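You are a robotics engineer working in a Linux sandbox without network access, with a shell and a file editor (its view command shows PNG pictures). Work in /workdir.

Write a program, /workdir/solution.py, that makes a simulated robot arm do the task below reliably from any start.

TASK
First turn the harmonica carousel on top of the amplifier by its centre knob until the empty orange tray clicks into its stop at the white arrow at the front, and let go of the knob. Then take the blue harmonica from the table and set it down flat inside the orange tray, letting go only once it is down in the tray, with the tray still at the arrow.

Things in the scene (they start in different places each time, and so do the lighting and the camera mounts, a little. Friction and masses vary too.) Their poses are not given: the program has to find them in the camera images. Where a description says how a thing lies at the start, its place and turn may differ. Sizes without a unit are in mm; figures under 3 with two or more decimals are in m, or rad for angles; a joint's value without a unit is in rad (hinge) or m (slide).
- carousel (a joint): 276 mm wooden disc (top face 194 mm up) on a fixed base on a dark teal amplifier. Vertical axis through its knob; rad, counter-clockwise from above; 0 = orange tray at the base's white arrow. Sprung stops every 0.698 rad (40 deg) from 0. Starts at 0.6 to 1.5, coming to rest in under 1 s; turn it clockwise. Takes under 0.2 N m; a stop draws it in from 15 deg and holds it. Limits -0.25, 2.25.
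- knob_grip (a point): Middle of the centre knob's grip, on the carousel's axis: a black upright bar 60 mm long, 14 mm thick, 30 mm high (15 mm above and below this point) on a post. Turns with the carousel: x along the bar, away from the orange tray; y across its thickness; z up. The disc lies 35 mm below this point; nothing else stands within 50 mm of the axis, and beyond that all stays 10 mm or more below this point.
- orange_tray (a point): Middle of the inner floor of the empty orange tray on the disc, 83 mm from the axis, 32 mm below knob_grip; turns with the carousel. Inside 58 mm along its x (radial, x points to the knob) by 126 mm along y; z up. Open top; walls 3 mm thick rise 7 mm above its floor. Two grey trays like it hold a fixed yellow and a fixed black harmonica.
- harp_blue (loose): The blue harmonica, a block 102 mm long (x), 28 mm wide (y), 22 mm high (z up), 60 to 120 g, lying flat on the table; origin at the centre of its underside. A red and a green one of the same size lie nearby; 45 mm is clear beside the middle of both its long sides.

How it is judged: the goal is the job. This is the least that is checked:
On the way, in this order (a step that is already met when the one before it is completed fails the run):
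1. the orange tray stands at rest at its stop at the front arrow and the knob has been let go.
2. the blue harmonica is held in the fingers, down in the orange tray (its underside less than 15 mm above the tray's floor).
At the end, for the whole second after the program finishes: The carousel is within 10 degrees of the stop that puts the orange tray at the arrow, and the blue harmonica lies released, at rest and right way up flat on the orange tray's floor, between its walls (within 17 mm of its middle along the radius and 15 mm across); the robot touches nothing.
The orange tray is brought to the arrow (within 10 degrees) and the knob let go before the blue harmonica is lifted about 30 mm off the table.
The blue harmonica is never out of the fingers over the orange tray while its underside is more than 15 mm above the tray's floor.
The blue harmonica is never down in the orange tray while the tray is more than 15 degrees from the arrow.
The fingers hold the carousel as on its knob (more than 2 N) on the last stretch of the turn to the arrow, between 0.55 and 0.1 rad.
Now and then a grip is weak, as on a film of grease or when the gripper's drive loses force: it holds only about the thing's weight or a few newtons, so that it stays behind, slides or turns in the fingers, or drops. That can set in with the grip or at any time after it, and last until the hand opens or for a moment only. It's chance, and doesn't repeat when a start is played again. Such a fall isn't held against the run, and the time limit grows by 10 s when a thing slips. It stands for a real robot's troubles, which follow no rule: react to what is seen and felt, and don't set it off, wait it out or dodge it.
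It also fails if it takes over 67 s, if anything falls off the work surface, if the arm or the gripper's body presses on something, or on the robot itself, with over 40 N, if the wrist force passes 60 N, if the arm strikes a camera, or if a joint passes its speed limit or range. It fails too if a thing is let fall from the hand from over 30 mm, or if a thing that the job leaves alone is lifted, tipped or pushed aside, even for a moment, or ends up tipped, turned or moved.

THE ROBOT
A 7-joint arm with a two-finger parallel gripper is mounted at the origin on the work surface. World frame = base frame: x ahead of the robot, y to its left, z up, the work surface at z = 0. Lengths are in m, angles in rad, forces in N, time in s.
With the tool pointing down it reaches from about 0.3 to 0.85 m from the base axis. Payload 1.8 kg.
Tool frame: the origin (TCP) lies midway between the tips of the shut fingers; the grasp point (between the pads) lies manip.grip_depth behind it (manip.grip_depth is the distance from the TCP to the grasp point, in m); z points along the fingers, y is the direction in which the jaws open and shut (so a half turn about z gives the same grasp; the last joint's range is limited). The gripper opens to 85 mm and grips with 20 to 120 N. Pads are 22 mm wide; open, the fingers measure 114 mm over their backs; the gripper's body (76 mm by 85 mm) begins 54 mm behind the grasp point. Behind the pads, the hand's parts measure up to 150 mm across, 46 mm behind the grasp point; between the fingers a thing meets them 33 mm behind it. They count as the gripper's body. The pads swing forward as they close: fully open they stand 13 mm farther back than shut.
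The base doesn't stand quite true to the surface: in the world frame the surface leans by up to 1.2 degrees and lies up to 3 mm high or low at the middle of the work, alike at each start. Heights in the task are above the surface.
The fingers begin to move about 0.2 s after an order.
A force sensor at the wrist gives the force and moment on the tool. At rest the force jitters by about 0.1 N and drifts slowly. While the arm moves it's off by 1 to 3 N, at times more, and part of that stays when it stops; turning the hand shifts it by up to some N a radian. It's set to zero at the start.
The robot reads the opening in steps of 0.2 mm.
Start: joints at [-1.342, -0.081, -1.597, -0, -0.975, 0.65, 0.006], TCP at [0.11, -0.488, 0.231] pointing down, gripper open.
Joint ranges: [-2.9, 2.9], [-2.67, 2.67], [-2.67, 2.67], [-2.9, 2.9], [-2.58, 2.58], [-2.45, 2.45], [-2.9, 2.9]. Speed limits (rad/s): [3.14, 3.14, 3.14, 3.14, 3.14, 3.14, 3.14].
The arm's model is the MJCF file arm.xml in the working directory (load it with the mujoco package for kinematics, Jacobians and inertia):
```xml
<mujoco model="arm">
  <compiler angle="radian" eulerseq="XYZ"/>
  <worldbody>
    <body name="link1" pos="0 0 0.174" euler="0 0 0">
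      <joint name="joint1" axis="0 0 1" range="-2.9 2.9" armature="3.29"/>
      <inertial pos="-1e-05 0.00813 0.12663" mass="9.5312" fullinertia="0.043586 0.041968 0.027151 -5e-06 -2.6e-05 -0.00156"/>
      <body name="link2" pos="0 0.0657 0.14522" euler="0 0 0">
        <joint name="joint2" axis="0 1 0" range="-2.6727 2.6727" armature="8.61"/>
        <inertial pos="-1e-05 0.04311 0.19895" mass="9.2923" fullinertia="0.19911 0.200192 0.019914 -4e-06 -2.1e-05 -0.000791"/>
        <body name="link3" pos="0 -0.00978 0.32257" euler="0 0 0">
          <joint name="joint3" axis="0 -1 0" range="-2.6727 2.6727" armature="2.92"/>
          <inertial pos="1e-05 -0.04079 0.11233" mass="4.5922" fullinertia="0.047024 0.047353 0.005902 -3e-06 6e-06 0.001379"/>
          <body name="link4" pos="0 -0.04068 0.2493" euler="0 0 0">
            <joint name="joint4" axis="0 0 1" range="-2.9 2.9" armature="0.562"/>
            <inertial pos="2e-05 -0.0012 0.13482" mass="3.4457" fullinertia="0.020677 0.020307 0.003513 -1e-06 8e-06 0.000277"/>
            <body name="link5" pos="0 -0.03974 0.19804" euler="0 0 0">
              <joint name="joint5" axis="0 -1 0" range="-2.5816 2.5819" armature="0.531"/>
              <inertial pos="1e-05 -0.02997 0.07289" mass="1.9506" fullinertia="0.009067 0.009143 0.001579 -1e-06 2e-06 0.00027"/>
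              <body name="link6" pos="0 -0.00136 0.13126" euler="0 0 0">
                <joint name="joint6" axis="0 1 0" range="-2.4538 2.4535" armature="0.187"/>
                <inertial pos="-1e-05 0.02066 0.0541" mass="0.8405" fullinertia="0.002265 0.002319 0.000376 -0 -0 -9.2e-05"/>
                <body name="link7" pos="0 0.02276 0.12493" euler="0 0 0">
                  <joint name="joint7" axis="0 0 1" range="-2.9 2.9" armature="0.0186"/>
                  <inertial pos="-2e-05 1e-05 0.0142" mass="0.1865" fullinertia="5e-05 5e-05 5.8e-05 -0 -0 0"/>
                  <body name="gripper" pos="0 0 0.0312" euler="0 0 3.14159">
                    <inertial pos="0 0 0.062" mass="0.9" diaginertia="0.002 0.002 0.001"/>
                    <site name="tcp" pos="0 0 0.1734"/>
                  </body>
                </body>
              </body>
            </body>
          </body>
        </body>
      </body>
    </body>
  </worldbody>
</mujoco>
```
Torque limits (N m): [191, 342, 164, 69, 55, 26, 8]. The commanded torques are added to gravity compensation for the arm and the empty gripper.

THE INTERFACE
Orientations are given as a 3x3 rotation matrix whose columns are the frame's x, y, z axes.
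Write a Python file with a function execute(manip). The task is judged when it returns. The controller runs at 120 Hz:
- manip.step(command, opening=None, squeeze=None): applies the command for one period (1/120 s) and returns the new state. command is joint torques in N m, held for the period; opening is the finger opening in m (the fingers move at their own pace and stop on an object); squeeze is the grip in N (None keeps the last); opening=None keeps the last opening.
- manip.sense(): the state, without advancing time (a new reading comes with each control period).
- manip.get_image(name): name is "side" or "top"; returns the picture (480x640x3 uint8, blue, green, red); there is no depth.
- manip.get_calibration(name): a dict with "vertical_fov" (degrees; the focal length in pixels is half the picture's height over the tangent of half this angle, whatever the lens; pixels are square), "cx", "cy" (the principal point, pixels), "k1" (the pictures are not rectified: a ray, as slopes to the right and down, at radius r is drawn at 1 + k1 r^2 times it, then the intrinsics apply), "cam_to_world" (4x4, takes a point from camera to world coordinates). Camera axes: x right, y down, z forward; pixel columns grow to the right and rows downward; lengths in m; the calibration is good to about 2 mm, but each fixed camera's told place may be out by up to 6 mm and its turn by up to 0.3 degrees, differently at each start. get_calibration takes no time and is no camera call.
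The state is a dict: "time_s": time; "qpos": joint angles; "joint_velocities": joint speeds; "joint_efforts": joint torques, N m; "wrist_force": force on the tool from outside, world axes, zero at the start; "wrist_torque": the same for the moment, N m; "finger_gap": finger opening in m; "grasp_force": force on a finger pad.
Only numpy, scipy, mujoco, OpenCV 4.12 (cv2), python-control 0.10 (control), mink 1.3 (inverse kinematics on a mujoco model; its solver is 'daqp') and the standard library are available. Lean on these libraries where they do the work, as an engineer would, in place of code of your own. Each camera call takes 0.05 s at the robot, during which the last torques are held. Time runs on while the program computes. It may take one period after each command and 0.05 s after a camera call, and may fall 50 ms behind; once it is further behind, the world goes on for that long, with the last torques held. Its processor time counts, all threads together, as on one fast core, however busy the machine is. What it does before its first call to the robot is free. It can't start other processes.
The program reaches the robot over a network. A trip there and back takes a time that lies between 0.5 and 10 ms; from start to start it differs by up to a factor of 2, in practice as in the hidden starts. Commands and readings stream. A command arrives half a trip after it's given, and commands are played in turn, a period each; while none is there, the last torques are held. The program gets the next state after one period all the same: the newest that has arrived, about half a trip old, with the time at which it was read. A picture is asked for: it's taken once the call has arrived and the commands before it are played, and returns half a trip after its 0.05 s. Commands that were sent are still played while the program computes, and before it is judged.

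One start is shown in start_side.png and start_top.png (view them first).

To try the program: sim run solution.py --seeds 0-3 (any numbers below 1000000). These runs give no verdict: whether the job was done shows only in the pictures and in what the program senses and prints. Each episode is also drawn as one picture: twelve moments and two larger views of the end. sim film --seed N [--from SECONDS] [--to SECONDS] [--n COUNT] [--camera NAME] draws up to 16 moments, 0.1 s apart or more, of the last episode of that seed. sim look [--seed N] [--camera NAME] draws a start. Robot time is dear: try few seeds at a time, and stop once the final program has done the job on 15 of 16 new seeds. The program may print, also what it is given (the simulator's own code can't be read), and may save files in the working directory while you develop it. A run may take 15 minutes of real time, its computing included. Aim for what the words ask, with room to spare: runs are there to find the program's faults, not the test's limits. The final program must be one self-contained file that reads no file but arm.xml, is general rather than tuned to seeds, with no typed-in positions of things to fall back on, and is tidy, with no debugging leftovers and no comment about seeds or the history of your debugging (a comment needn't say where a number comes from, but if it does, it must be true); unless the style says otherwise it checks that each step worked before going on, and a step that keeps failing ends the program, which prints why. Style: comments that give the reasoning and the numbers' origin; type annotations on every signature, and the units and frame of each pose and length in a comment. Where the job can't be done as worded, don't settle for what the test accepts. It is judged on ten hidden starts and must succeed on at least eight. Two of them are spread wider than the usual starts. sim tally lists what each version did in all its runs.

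View /workdir/start_side.png

View /workdir/start_top.png

```bash
cd /workdir; ls -la; cat arm.xml; sim --help; sim run --help; sim look --help; sim film --help; nproc; python --version
```

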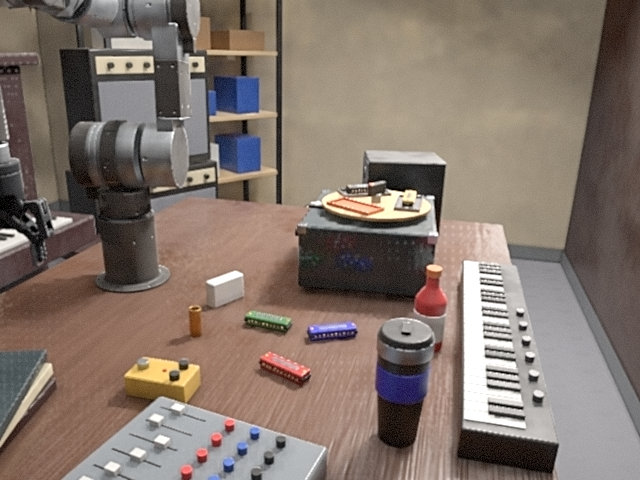

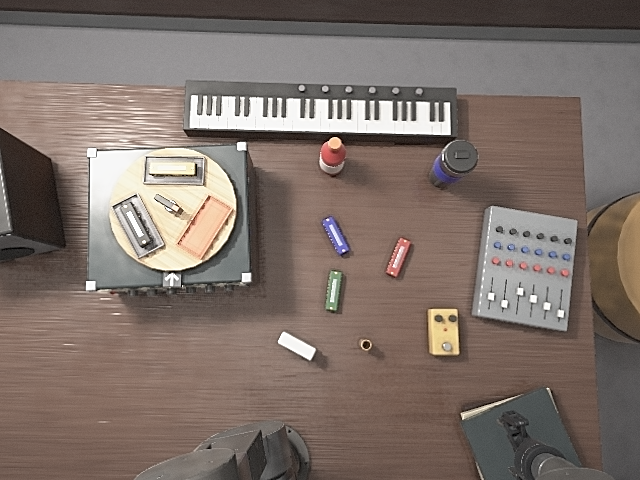

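```text
total 928
drwxr-xr-x  3 agent agent   4096 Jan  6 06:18 .
drwxr-xr-x 23 root  root    4096 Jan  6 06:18 ..
-rw-r--r--  1 agent agent   2429 Jan  1  1970 arm.xml
drwxr-xr-x  2 agent agent   4096 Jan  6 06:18 pics
-rw-r--r--  1 agent agent 488851 Jan  1  1970 start_side.png
-rw-r--r--  1 agent agent 440295 Jan  1  1970 start_top.png
<mujoco model="arm">
  <compiler angle="radian" eulerseq="XYZ"/>
  <worldbody>
    <body name="link1" pos="0 0 0.174" euler="0 0 0">
      <joint name="joint1" axis="0 0 1" range="-2.9 2.9" armature="3.29"/>
      <inertial pos="-1e-05 0.00813 0.12663" mass="9.5312" fullinertia="0.043586 0.041968 0.027151 -5e-06 -2.6e-05 -0.00156"/>
      <body name="link2" pos="0 0.0657 0.14522" euler="0 0 0">
        <joint name="joint2" axis="0 1 0" range="-2.6727 2.6727" armature="8.61"/>
        <inertial pos="-1e-05 0.04311 0.19895" mass="9.2923" fullinertia="0.19911 0.200192 0.019914 -4e-06 -2.1e-05 -0.000791"/>
        <body name="link3" pos="0 -0.00978 0.32257" euler="0 0 0">
          <joint name="joint3" axis="0 -1 0" range="-2.6727 2.6727" armature="2.92"/>
          <inertial pos="1e-05 -0.04079 0.11233" mass="4.5922" fullinertia="0.047024 0.047353 0.005902 -3e-06 6e-06 0.001379"/>
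          <body name="link4" pos="0 -0.04068 0.2493" euler="0 0 0">
            <joint name="joint4" axis="0 0 1" range="-2.9 2.9" armature="0.562"/>
            <inertial pos="2e-05 -0.0012 0.13482" mass="3.4457" fullinertia="0.020677 0.020307 0.003513 -1e-06 8e-06 0.000277"/>
            <body name="link5" pos="0 -0.03974 0.19804" euler="0 0 0">
              <joint name="joint5" axis="0 -1 0" range="-2.5816 2.5819" armature="0.531"/>
              <inertial pos="1e-05 -0.02997 0.07289" mass="1.9506" fullinertia="0.009067 0.009143 0.001579 -1e-06 2e-06 0.00027"/>
              <body name="link6" pos="0 -0.00136 0.13126" euler="0 0 0">
                <joint name="joint6" axis="0 1 0" range="-2.4538 2.4535" armature="0.187"/>
                <inertial pos="-1e-05 0.02066 0.0541" mass="0.8405" fullinertia="0.002265 0.002319 0.000376 -0 -0 -9.2e-05"/>
                <body name="link7" pos="0 0.02276 0.12493" euler="0 0 0">
                  <joint name="joint7" axis="0 0 1" range="-2.9 2.9" armature="0.0186"/>
                  <inertial pos="-2e-05 1e-05 0.0142" mass="0.1865" fullinertia="5e-05 5e-05 5.8e-05 -0 -0 0"/>
                  <body name="gripper" pos="0 0 0.0312" euler="0 0 3.14159">
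                    <inertial pos="0 0 0.062" mass="0.9" diaginertia="0.002 0.002 0.001"/>
                    <site name="tcp" pos="0 0 0.1734"/>
                  </body>
                </body>
              </body>
            </body>
          </body>
        </body>
      </body>
    </body>
  </worldbody>
</mujoco>usage: sim [-h] {run,look,film,tally} ...

positional arguments:
  {run,look,film,tally}

options:
  -h, --help            show this help message and exit
usage: sim run [-h] [--seeds SEEDS] [--film] program

positional arguments:
  program

options:
  -h, --help     show this help message and exit
  --seeds SEEDS
  --film
usage: sim look [-h] [--seed SEED] [--camera CAMERA]

options:
  -h, --help       show this help message and exit
  --seed SEED
  --camera CAMERA
usage: sim film [-h] [--seed SEED] [--from START] [--to STOP] [--n N]
                [--camera CAMERA]

options:
  -h, --help       show this help message and exit
  --seed SEED
  --from START
  --to STOP
  --n N
  --camera CAMERA
4
Python 3.13.15
```

```bash
cd /workdir; for s in 0 1 2 3; do sim look --seed $s; done; ls -la pics; sim tally
```

```text
picture: /workdir/pics/look_1.png
picture: /workdir/pics/look_2.png
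picture: /workdir/pics/look_3.png
picture: /workdir/pics/look_4.png
total 1916
drwxr-xr-x 2 agent agent   4096 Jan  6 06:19 .
drwxr-xr-x 3 agent agent   4096 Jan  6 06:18 ..
-rw-r--r-- 1 agent agent 511186 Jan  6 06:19 look_1.png
-rw-r--r-- 1 agent agent 478279 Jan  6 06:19 look_2.png
-rw-r--r-- 1 agent agent 490478 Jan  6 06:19 look_3.png
-rw-r--r-- 1 agent agent 468061 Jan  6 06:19 look_4.png
no runs yet
```

View /workdir/pics/look_1.png

```bash
cd /workdir; sim look --seed 0 --camera top; python -c "
import cv2,glob
for f in sorted(glob.glob('pics/*')): print(f,cv2.imread(f).shape)"
```

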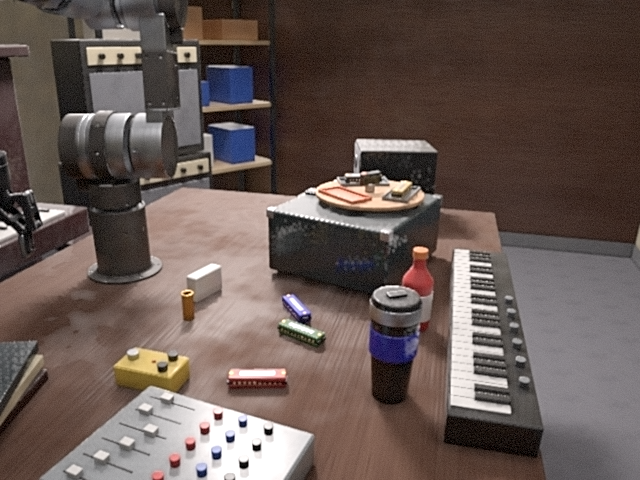

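```text
picture: /workdir/pics/look_5.png
pics/look_1.png (480, 640, 3)
pics/look_2.png (480, 640, 3)
pics/look_3.png (480, 640, 3)
pics/look_4.png (480, 640, 3)
pics/look_5.png (480, 640, 3)
```

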